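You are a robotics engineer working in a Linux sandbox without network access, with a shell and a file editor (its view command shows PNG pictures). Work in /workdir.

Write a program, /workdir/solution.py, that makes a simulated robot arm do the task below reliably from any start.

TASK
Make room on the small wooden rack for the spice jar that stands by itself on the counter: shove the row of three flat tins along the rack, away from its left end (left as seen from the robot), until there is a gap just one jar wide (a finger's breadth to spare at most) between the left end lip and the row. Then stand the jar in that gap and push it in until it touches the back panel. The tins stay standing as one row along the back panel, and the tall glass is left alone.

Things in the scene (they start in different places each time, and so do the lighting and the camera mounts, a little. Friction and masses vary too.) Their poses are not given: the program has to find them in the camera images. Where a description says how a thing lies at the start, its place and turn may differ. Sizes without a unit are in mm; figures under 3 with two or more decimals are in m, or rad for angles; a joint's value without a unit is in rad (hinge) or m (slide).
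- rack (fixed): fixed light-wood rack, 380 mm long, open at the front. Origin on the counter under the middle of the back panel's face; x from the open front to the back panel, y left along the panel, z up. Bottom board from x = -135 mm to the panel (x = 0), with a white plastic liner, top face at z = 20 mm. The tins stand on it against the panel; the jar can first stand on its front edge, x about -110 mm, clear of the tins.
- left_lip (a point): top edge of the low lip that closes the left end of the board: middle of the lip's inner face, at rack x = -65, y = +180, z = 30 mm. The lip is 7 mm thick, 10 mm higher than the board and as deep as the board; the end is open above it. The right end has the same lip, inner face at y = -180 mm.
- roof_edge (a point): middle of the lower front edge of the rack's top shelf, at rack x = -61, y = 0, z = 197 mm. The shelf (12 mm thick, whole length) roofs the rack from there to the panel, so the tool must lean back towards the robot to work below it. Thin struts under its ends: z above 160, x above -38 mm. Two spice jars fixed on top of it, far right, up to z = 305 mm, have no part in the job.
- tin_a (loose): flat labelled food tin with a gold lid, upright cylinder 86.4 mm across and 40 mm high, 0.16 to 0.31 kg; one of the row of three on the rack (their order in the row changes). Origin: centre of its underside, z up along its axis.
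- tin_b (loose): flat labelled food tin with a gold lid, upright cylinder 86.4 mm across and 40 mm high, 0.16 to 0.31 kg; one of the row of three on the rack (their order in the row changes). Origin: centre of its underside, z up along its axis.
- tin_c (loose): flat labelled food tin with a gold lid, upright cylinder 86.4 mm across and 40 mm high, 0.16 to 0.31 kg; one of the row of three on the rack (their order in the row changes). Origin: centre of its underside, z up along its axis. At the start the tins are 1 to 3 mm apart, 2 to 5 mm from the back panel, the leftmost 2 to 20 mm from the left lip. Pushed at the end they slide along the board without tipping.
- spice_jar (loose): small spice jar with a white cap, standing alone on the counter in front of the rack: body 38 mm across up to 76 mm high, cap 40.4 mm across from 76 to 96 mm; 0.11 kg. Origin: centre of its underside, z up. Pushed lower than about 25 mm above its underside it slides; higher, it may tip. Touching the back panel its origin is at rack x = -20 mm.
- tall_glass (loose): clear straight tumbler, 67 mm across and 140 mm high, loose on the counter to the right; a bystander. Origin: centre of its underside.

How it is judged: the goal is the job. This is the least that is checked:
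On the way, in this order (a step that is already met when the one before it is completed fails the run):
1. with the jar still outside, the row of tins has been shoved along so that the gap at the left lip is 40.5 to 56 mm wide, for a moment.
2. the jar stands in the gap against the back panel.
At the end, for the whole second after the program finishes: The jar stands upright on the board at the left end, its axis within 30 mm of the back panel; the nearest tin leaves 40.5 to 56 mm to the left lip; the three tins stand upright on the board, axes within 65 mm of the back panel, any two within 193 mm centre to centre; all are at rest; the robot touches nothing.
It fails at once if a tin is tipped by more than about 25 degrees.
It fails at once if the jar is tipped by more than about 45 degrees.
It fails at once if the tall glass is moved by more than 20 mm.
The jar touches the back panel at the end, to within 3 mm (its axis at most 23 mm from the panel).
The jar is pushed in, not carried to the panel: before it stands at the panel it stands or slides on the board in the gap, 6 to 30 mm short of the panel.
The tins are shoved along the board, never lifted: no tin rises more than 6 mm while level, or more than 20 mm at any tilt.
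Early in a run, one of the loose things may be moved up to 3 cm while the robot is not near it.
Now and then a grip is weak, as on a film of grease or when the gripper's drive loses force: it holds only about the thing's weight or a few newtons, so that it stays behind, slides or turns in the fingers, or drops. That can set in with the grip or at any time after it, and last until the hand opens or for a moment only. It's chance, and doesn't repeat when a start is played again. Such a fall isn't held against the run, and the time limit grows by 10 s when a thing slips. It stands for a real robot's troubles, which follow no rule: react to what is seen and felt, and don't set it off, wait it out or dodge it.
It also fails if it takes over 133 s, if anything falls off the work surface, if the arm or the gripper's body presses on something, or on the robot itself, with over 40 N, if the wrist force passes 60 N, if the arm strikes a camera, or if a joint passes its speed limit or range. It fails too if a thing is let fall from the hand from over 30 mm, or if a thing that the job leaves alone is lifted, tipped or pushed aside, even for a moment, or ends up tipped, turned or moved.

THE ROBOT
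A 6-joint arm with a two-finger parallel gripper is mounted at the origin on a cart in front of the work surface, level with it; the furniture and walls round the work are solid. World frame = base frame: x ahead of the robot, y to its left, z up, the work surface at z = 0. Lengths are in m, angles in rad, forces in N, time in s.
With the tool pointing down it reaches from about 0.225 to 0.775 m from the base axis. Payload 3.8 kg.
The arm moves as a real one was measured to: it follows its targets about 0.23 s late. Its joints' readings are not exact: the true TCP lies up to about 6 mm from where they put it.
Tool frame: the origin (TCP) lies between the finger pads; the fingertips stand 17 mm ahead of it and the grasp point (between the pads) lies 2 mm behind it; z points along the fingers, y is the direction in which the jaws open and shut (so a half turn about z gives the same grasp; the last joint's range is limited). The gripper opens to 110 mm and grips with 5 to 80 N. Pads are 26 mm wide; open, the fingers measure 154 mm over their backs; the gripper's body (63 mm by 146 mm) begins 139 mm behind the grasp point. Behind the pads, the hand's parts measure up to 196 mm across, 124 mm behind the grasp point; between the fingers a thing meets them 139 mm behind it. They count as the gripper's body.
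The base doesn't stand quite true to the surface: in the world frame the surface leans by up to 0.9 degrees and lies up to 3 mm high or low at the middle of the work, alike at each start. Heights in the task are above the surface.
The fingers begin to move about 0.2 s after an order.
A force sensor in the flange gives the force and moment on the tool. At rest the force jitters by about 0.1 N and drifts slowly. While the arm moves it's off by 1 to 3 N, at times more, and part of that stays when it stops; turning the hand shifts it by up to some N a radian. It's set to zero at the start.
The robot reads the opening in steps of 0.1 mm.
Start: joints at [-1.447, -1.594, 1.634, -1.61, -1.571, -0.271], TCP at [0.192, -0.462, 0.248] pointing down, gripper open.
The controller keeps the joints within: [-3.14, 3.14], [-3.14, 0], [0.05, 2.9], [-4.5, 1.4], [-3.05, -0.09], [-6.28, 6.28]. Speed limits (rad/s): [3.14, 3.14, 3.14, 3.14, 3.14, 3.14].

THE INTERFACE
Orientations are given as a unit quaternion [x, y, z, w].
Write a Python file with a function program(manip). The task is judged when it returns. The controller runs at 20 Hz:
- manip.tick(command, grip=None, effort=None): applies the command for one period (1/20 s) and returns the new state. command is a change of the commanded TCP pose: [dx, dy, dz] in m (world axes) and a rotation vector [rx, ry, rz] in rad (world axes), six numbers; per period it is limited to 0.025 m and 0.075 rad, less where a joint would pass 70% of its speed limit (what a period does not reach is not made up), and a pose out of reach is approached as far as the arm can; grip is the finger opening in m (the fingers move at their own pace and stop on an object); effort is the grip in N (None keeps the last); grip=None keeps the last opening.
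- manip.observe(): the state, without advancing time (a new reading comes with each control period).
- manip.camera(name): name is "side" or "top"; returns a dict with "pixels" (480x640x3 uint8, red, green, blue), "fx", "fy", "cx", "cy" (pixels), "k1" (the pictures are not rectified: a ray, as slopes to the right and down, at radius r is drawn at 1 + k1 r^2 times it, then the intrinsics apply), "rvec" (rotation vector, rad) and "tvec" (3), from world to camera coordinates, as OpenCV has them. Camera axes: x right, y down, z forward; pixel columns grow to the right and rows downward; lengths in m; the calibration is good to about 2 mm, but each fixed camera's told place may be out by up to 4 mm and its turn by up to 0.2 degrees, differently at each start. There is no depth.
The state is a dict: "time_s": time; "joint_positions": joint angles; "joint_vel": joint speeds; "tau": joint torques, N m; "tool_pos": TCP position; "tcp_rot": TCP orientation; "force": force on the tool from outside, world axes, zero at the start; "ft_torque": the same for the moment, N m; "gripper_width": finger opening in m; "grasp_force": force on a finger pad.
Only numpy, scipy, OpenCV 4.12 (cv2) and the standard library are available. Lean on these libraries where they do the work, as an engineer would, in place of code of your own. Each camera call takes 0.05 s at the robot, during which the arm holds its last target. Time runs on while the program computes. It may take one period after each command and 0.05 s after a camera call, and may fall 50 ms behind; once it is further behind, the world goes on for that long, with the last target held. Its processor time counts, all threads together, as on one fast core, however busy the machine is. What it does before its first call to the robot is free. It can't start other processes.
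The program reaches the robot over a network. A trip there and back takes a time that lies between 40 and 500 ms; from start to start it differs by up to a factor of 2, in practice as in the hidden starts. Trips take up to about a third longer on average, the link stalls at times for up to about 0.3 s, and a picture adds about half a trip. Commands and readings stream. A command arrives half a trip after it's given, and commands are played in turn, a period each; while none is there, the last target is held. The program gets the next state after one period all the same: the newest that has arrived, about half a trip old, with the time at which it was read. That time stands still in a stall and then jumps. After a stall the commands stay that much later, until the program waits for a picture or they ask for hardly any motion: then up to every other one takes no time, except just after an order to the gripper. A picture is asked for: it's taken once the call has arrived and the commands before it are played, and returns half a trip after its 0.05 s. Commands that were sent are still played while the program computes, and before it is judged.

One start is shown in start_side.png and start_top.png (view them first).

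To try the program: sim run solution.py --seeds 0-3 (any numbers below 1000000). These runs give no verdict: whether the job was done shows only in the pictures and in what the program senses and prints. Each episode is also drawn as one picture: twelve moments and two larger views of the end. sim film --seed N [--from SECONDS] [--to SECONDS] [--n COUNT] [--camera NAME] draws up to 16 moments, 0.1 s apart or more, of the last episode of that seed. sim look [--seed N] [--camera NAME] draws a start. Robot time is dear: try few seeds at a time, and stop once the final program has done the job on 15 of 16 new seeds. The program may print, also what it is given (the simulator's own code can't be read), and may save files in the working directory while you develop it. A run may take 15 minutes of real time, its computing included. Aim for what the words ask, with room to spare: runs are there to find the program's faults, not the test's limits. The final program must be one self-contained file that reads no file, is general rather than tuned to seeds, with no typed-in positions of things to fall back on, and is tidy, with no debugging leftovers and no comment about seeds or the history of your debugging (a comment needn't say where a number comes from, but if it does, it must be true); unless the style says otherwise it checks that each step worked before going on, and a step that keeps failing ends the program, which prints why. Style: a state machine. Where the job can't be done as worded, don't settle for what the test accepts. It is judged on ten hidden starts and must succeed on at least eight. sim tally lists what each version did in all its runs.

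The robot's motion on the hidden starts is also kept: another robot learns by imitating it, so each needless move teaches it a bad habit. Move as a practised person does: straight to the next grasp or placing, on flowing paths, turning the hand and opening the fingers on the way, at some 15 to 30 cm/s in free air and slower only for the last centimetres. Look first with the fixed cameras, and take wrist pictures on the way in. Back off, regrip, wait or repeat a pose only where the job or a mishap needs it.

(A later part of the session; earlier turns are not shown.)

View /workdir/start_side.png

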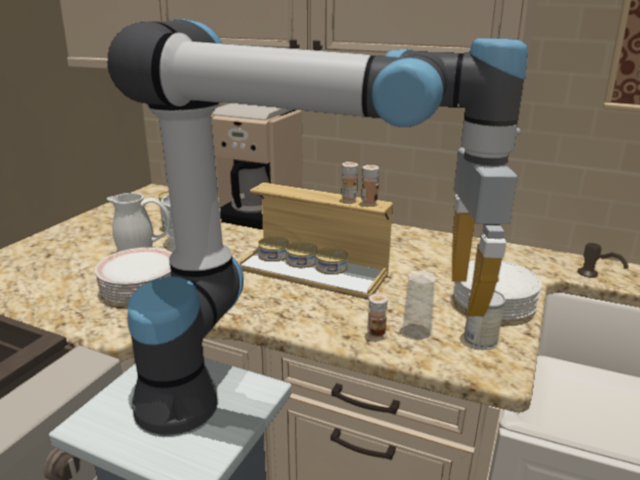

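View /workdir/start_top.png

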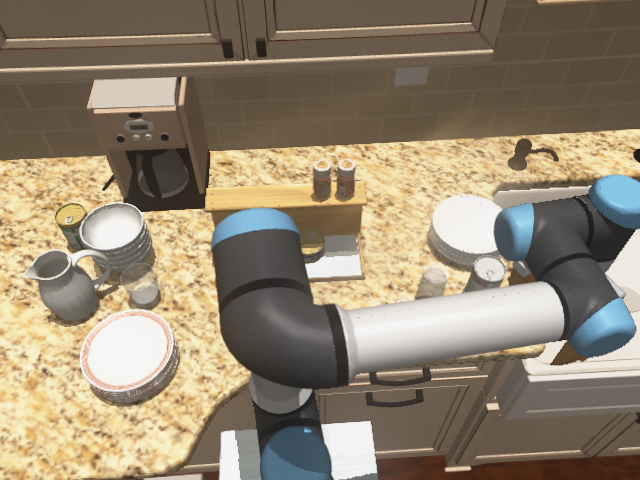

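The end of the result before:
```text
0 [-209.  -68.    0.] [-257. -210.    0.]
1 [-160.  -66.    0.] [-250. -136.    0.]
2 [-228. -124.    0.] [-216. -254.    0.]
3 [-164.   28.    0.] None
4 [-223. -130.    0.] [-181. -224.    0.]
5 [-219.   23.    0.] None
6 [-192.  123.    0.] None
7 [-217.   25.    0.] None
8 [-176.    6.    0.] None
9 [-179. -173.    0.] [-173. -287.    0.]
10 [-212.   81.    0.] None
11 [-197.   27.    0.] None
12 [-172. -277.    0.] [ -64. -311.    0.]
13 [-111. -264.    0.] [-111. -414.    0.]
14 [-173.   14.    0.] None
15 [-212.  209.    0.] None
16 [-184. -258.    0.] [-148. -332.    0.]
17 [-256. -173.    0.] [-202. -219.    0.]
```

```bash
cd /workdir; sim run solution.py --seeds 100-107 | tee f1.log
```

```text
seed 100: ran (22.36 s, 0.23 s of it while the program computed)
  peaks (forces smoothed over 0.04 s; joint_speed as a share of its limit): {'wrist_N': 20.95, 'joint_speed': 0.27}
  printed:
    Done: the jar stands at the panel, in a gap of 48 mm.
seed 101: ran (20.26 s, 0.13 s of it while the program computed)
  peaks (forces smoothed over 0.04 s; joint_speed as a share of its limit): {'wrist_N': 11.23, 'joint_speed': 0.31}
  printed:
    Done: the jar stands at the panel, in a gap of 48 mm.
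seed 102: ran (20.62 s, 0.25 s of it while the program computed)
  peaks (forces smoothed over 0.04 s; joint_speed as a share of its limit): {'wrist_N': 13.27, 'joint_speed': 0.32}
  printed:
    Done: the jar stands at the panel, in a gap of 48 mm.
seed 103: ran (20.34 s, 0.33 s of it while the program computed)
  peaks (forces smoothed over 0.04 s; joint_speed as a share of its limit): {'wrist_N': 15.52, 'joint_speed': 0.26}
  printed:
    Done: the jar stands at the panel, in a gap of 50 mm.
seed 104: ran (22.43 s, 0.32 s of it while the program computed)
  peaks (forces smoothed over 0.04 s; joint_speed as a share of its limit): {'wrist_N': 14.22, 'joint_speed': 0.29}
  printed:
    Done: the jar stands at the panel, in a gap of 49 mm.
seed 105: ran (21.95 s, 0.23 s of it while the program computed)
  peaks (forces smoothed over 0.04 s; joint_speed as a share of its limit): {'wrist_N': 11.42, 'joint_speed': 0.33}
  printed:
    Done: the jar stands at the panel, in a gap of 50 mm.
seed 106: ran (22.62 s, 0.43 s of it while the program computed)
  peaks (forces smoothed over 0.04 s; joint_speed as a share of its limit): {'wrist_N': 9.73, 'joint_speed': 0.23}
  printed:
    Done: the jar stands at the panel, in a gap of 49 mm.
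seed 107: ran (24.64 s, 0.23 s of it while the program computed)
  peaks (forces smoothed over 0.04 s; joint_speed as a share of its limit): {'wrist_N': 5.52, 'joint_speed': 0.26}
  printed:
    Done: the jar stands at the panel, in a gap of 48 mm.
seed 100 drawn, picture: /workdir/pics/film_47_100.png
seed 101 drawn, picture: /workdir/pics/film_47_101.png
seed 102 drawn, picture: /workdir/pics/film_47_102.png
seed 103 drawn, picture: /workdir/pics/film_47_103.png
seed 104 drawn, picture: /workdir/pics/film_47_104.png
seed 105 drawn, picture: /workdir/pics/film_47_105.png
seed 106 drawn, picture: /workdir/pics/film_47_106.png
seed 107 drawn, picture: /workdir/pics/film_47_107.png
8 run
```

```bash
cd /workdir; cat > ends.py <<'E'
import re,sys,cv2,numpy as np
fs=re.findall(r'picture: (\S+)',open(sys.argv[1]).read());r=[]
for f in fs:
    im=cv2.imread(f)[675:];a=np.hstack([im[140:320,160:400],im[150:330,790:1030]]);r.append(cv2.resize(a,None,fx=2,fy=2,interpolation=cv2.INTER_CUBIC))
cv2.imwrite('z.png',np.vstack([np.hstack(r[i:i+2]) for i in range(0,len(r),2)]))
E
python3 ends.py f1.log; sim film --seed 103 --from 12.5 --to 19 --n 16 --camera side
```

View /workdir/z.png

```text
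picture: /workdir/pics/part_0_103.png
```

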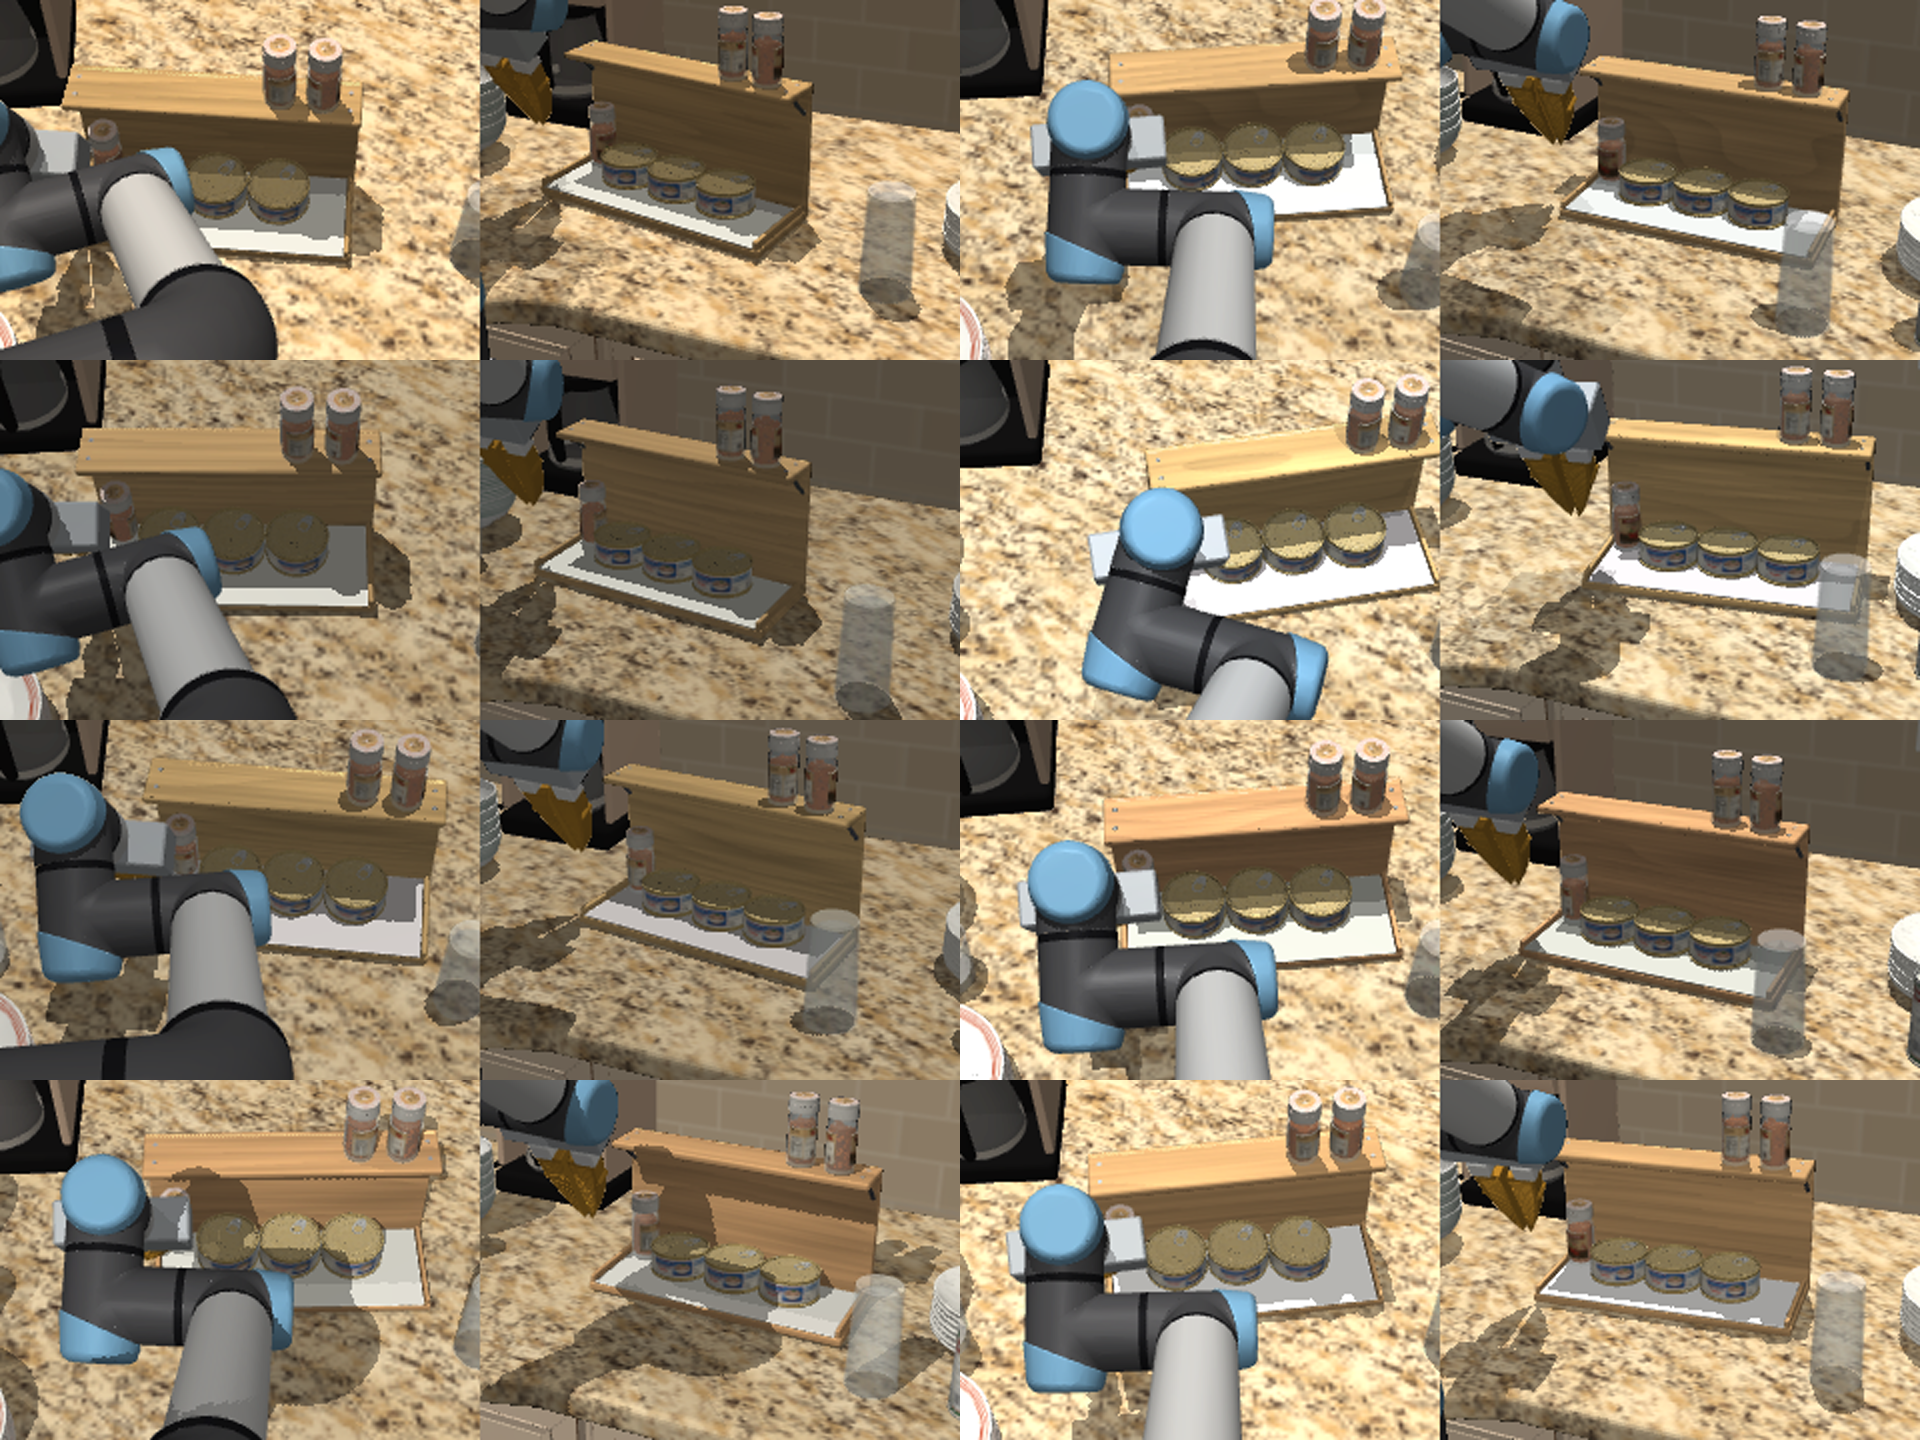

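```bash
cd /workdir; sim run solution.py --seeds 108-115 | tee f2.log | grep -v drawn; python3 ends.py f2.log
```

View /workdir/z.png

View /workdir/pics/part_0_103.png

```text
seed 108: ran (23.17 s, 0.57 s of it while the program computed)
  peaks (forces smoothed over 0.04 s; joint_speed as a share of its limit): {'wrist_N': 4.82, 'joint_speed': 0.23}
  printed:
    Done: the jar stands at the panel, in a gap of 50 mm.
seed 109: ran (23.96 s, 0.5 s of it while the program computed)
  peaks (forces smoothed over 0.04 s; joint_speed as a share of its limit): {'wrist_N': 9.79, 'joint_speed': 0.33}
  printed:
    Done: the jar stands at the panel, in a gap of 50 mm.
seed 110: ran (20.97 s, 0.26 s of it while the program computed)
  peaks (forces smoothed over 0.04 s; joint_speed as a share of its limit): {'wrist_N': 9.66, 'joint_speed': 0.25}
  printed:
    Done: the jar stands at the panel, in a gap of 48 mm.
seed 111: ran (22.54 s, 0.73 s of it while the program computed)
  peaks (forces smoothed over 0.04 s; joint_speed as a share of its limit): {'wrist_N': 14.52, 'joint_speed': 0.32}
  printed:
    Done: the jar stands at the panel, in a gap of 50 mm.
seed 112: ran (21.24 s, 0.19 s of it while the program computed)
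  peaks (forces smoothed over 0.04 s; joint_speed as a share of its limit): {'wrist_N': 14.63, 'joint_speed': 0.3}
  printed:
    Done: the jar stands at the panel, in a gap of 49 mm.
seed 113: ran (23.8 s, 0.29 s of it while the program computed)
  peaks (forces smoothed over 0.04 s; joint_speed as a share of its limit): {'wrist_N': 5.17, 'joint_speed': 0.28}
  printed:
    Done: the jar stands at the panel, in a gap of 48 mm.
seed 114: ran (24.4 s, 0.36 s of it while the program computed)
  peaks (forces smoothed over 0.04 s; joint_speed as a share of its limit): {'wrist_N': 13.99, 'joint_speed': 0.27}
  printed:
    Done: the jar stands at the panel, in a gap of 46 mm.
seed 115: ran (22.19 s, 0.47 s of it while the program computed)
  peaks (forces smoothed over 0.04 s; joint_speed as a share of its limit): {'wrist_N': 4.82, 'joint_speed': 0.61}
  printed:
    Done: the jar stands at the panel, in a gap of 49 mm.
8 run
```

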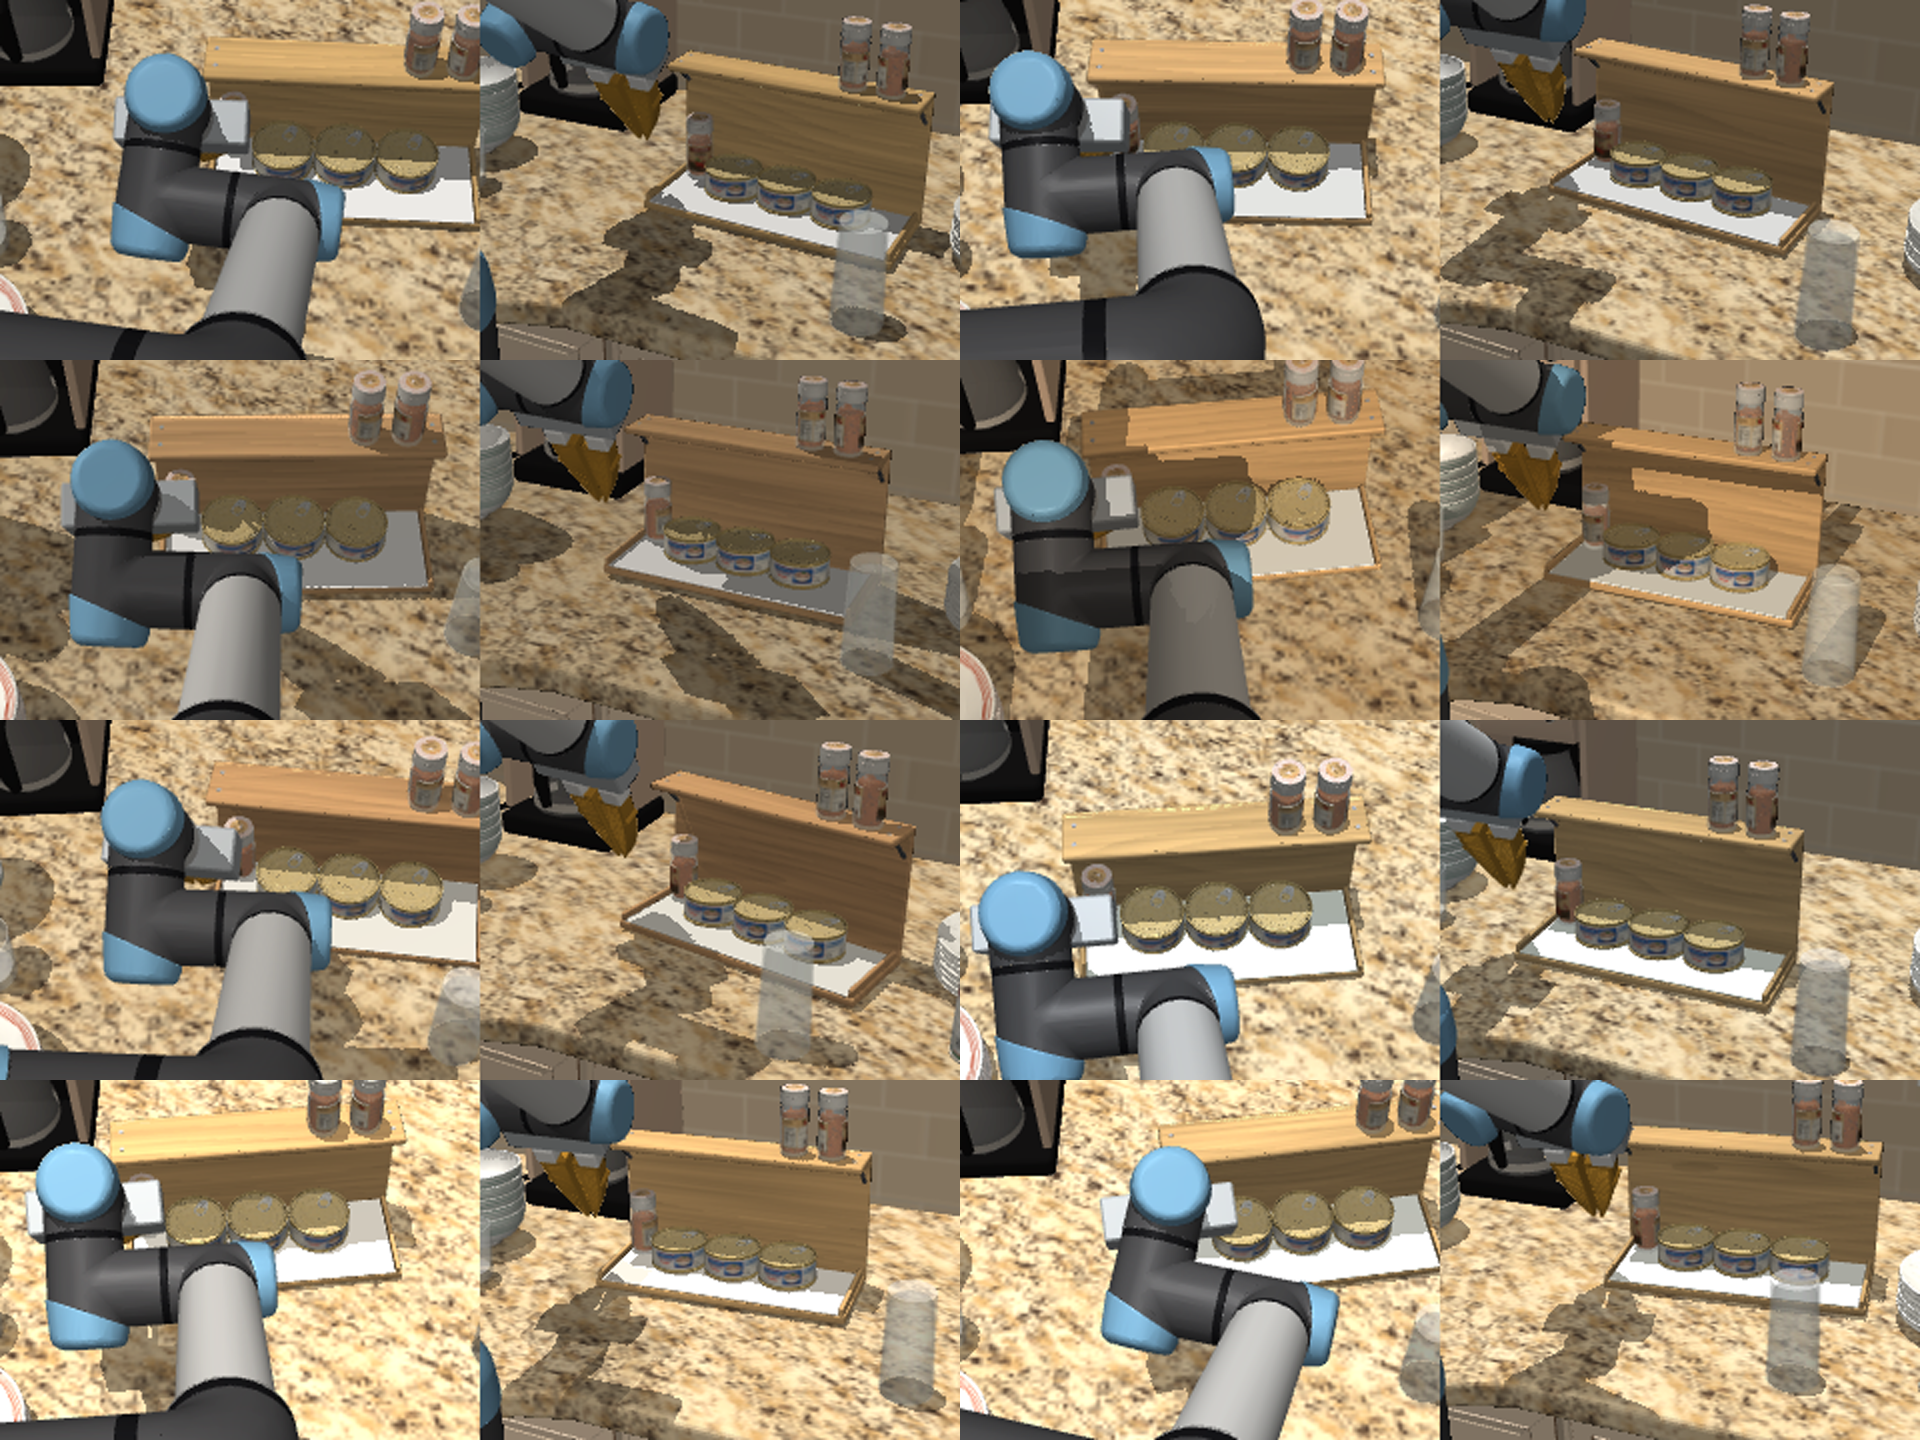

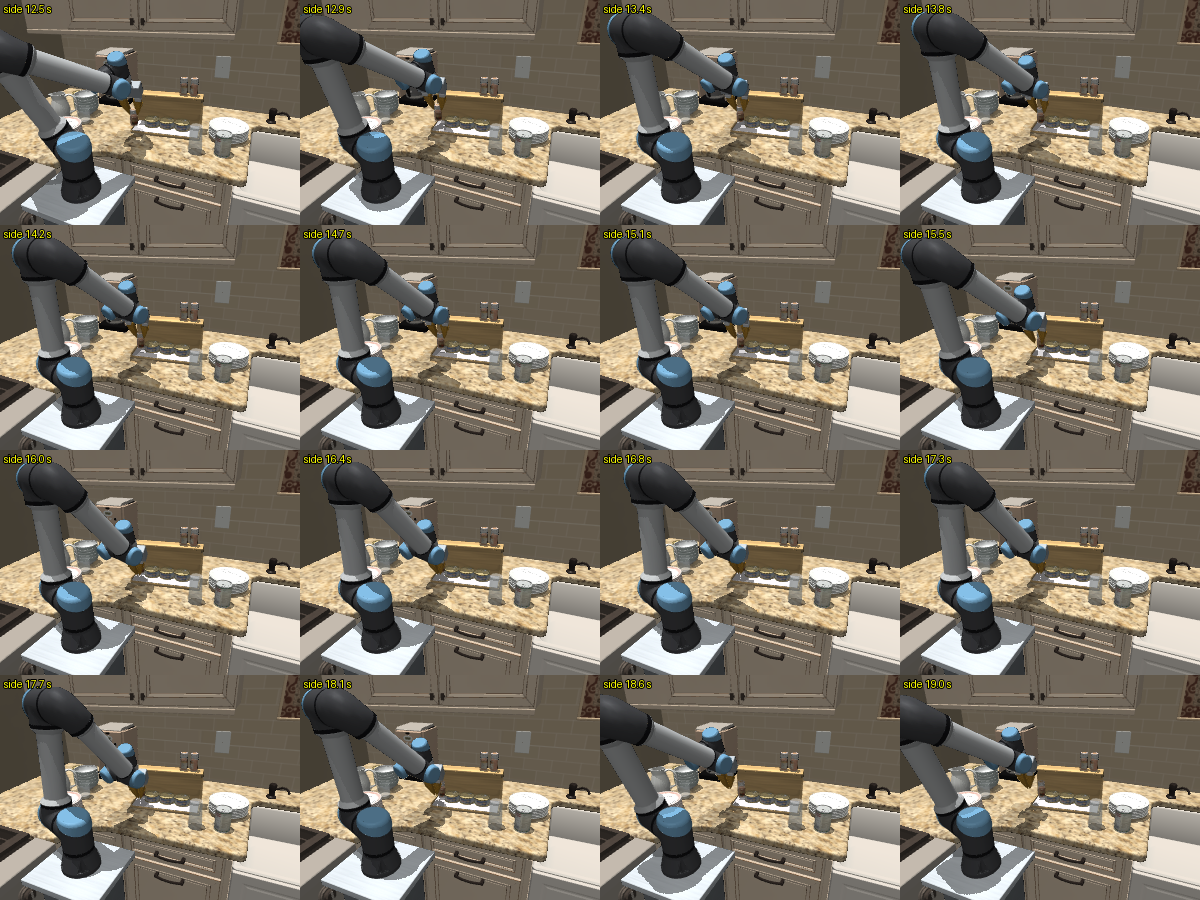

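```bash
cd /workdir; sim film --seed 115 --from 2 --to 15 --n 16 --camera side; sim tally | tail -8; ls -t pics | head -1
```

```text
picture: /workdir/pics/part_1_115.png
version 9, dev.py: 1 runs, on seeds 4; peak wrist force 14 N, highest fall 9 mm, largest shift of a thing to be left alone 0 mm
version 10, dev.py: 1 runs, on seeds 7; peak wrist force 6 N, highest fall 5 mm, largest shift of a thing to be left alone 0 mm
version 11, p2.py: 1 runs, on seeds 11; peak wrist force 12 N, highest fall 0 mm, largest shift of a thing to be left alone 0 mm
version 12, dev.py: 1 runs, on seeds 0; peak wrist force 19 N, highest fall 0 mm, largest shift of a thing to be left alone 0 mm
version 13, dev.py: 1 runs, on seeds 1; peak wrist force 18 N, highest fall 0 mm, largest shift of a thing to be left alone 0 mm
version 14, dev.py: 1 runs, on seeds 2; peak wrist force 20 N, highest fall 0 mm, largest shift of a thing to be left alone 0 mm
version 15, dev.py: 5 runs, on seeds 13-17; peak wrist force 14 N, highest fall 0 mm, largest shift of a thing to be left alone 0 mm
version 16, solution.py as it stands: 16 runs, on seeds 100-115; peak wrist force 21 N, highest fall 0 mm, largest shift of a thing to be left alone 0 mm
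part_1_115.png
```

View /workdir/pics/part_1_115.png

```bash
cd /workdir; sim tally | head -9 | cut -c1-260; grep -n -i -E "seed|debug|pickle|open\(" solution.py; wc -l solution.py
```

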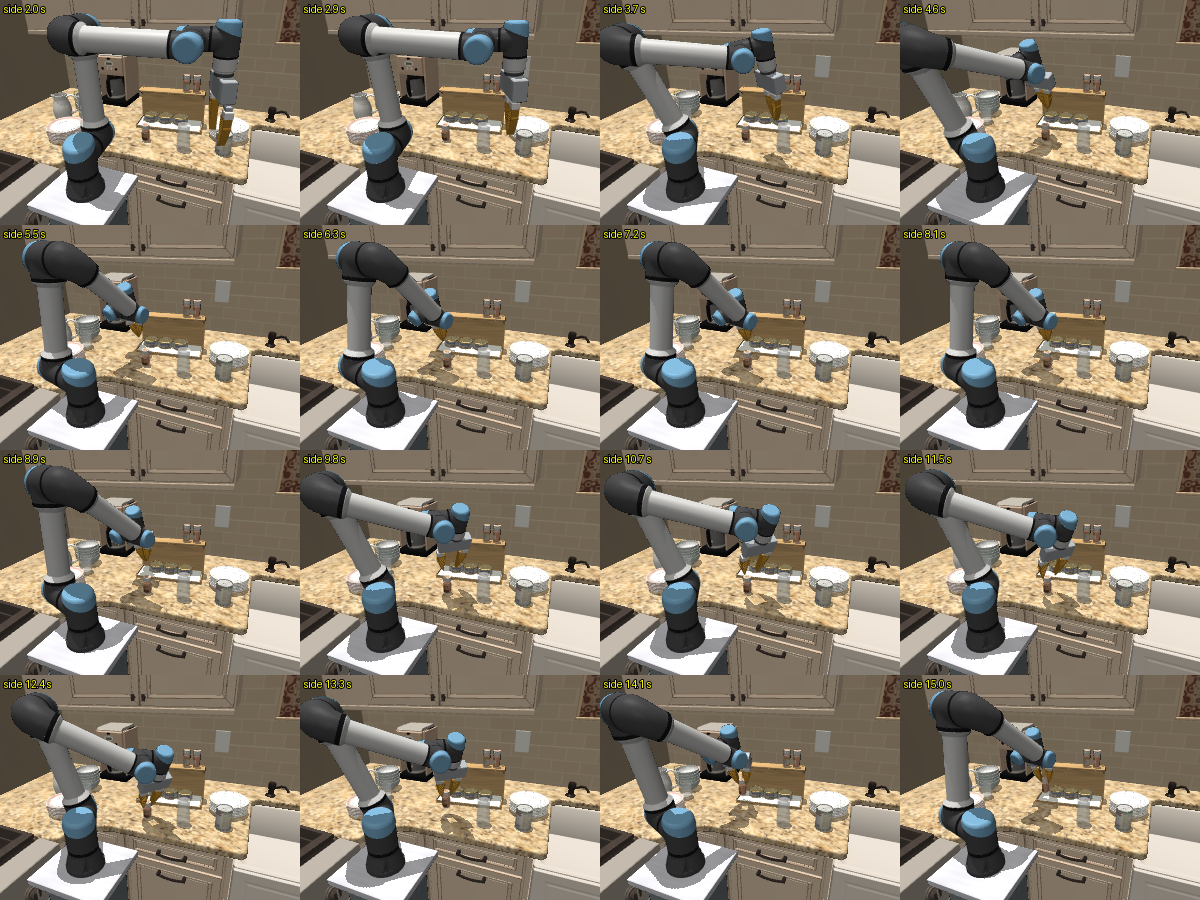

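```text
versions 1-4: 16 runs
version 5, dev.py: 4 runs, on seeds 3-6; peak wrist force 17 N, highest fall 0 mm, largest shift of a thing to be left alone 0 mm
version 6, dev.py: 6 runs, on seeds 7-12; peak wrist force 42 N, highest fall 0 mm, largest shift of a thing to be left alone 0 mm
version 7, dev.py: 1 runs, on seeds 0; peak wrist force 6 N, highest fall 0 mm, largest shift of a thing to be left alone 0 mm
version 8, dev.py: 1 runs, on seeds 1; peak wrist force 46 N, highest fall 0 mm, largest shift of a thing to be left alone 0 mm
version 9, dev.py: 1 runs, on seeds 4; peak wrist force 14 N, highest fall 9 mm, largest shift of a thing to be left alone 0 mm
version 10, dev.py: 1 runs, on seeds 7; peak wrist force 6 N, highest fall 5 mm, largest shift of a thing to be left alone 0 mm
version 11, p2.py: 1 runs, on seeds 11; peak wrist force 12 N, highest fall 0 mm, largest shift of a thing to be left alone 0 mm
version 12, dev.py: 1 runs, on seeds 0; peak wrist force 19 N, highest fall 0 mm, largest shift of a thing to be left alone 0 mm
841 solution.py
```

```bash
cd /workdir; grep -oE "^\s*(def|class) \w+" solution.py | sort | uniq -d; python3 - <<'E'
import re,ast
s=open('solution.py').read();ast.parse(s)
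for n in set(re.findall(r'\b[A-Z][A-Z_]{2,}\b',s))|set(re.findall(r'def (\w+)',s)):
    if len(re.findall(r'\b'+n+r'\b',s))<2: print('once:',n)
E
```

```text
    def __init__
    def residual
once: BORDER_REPLICATE
once: RGB
once: program
once: INTER_LINEAR
```

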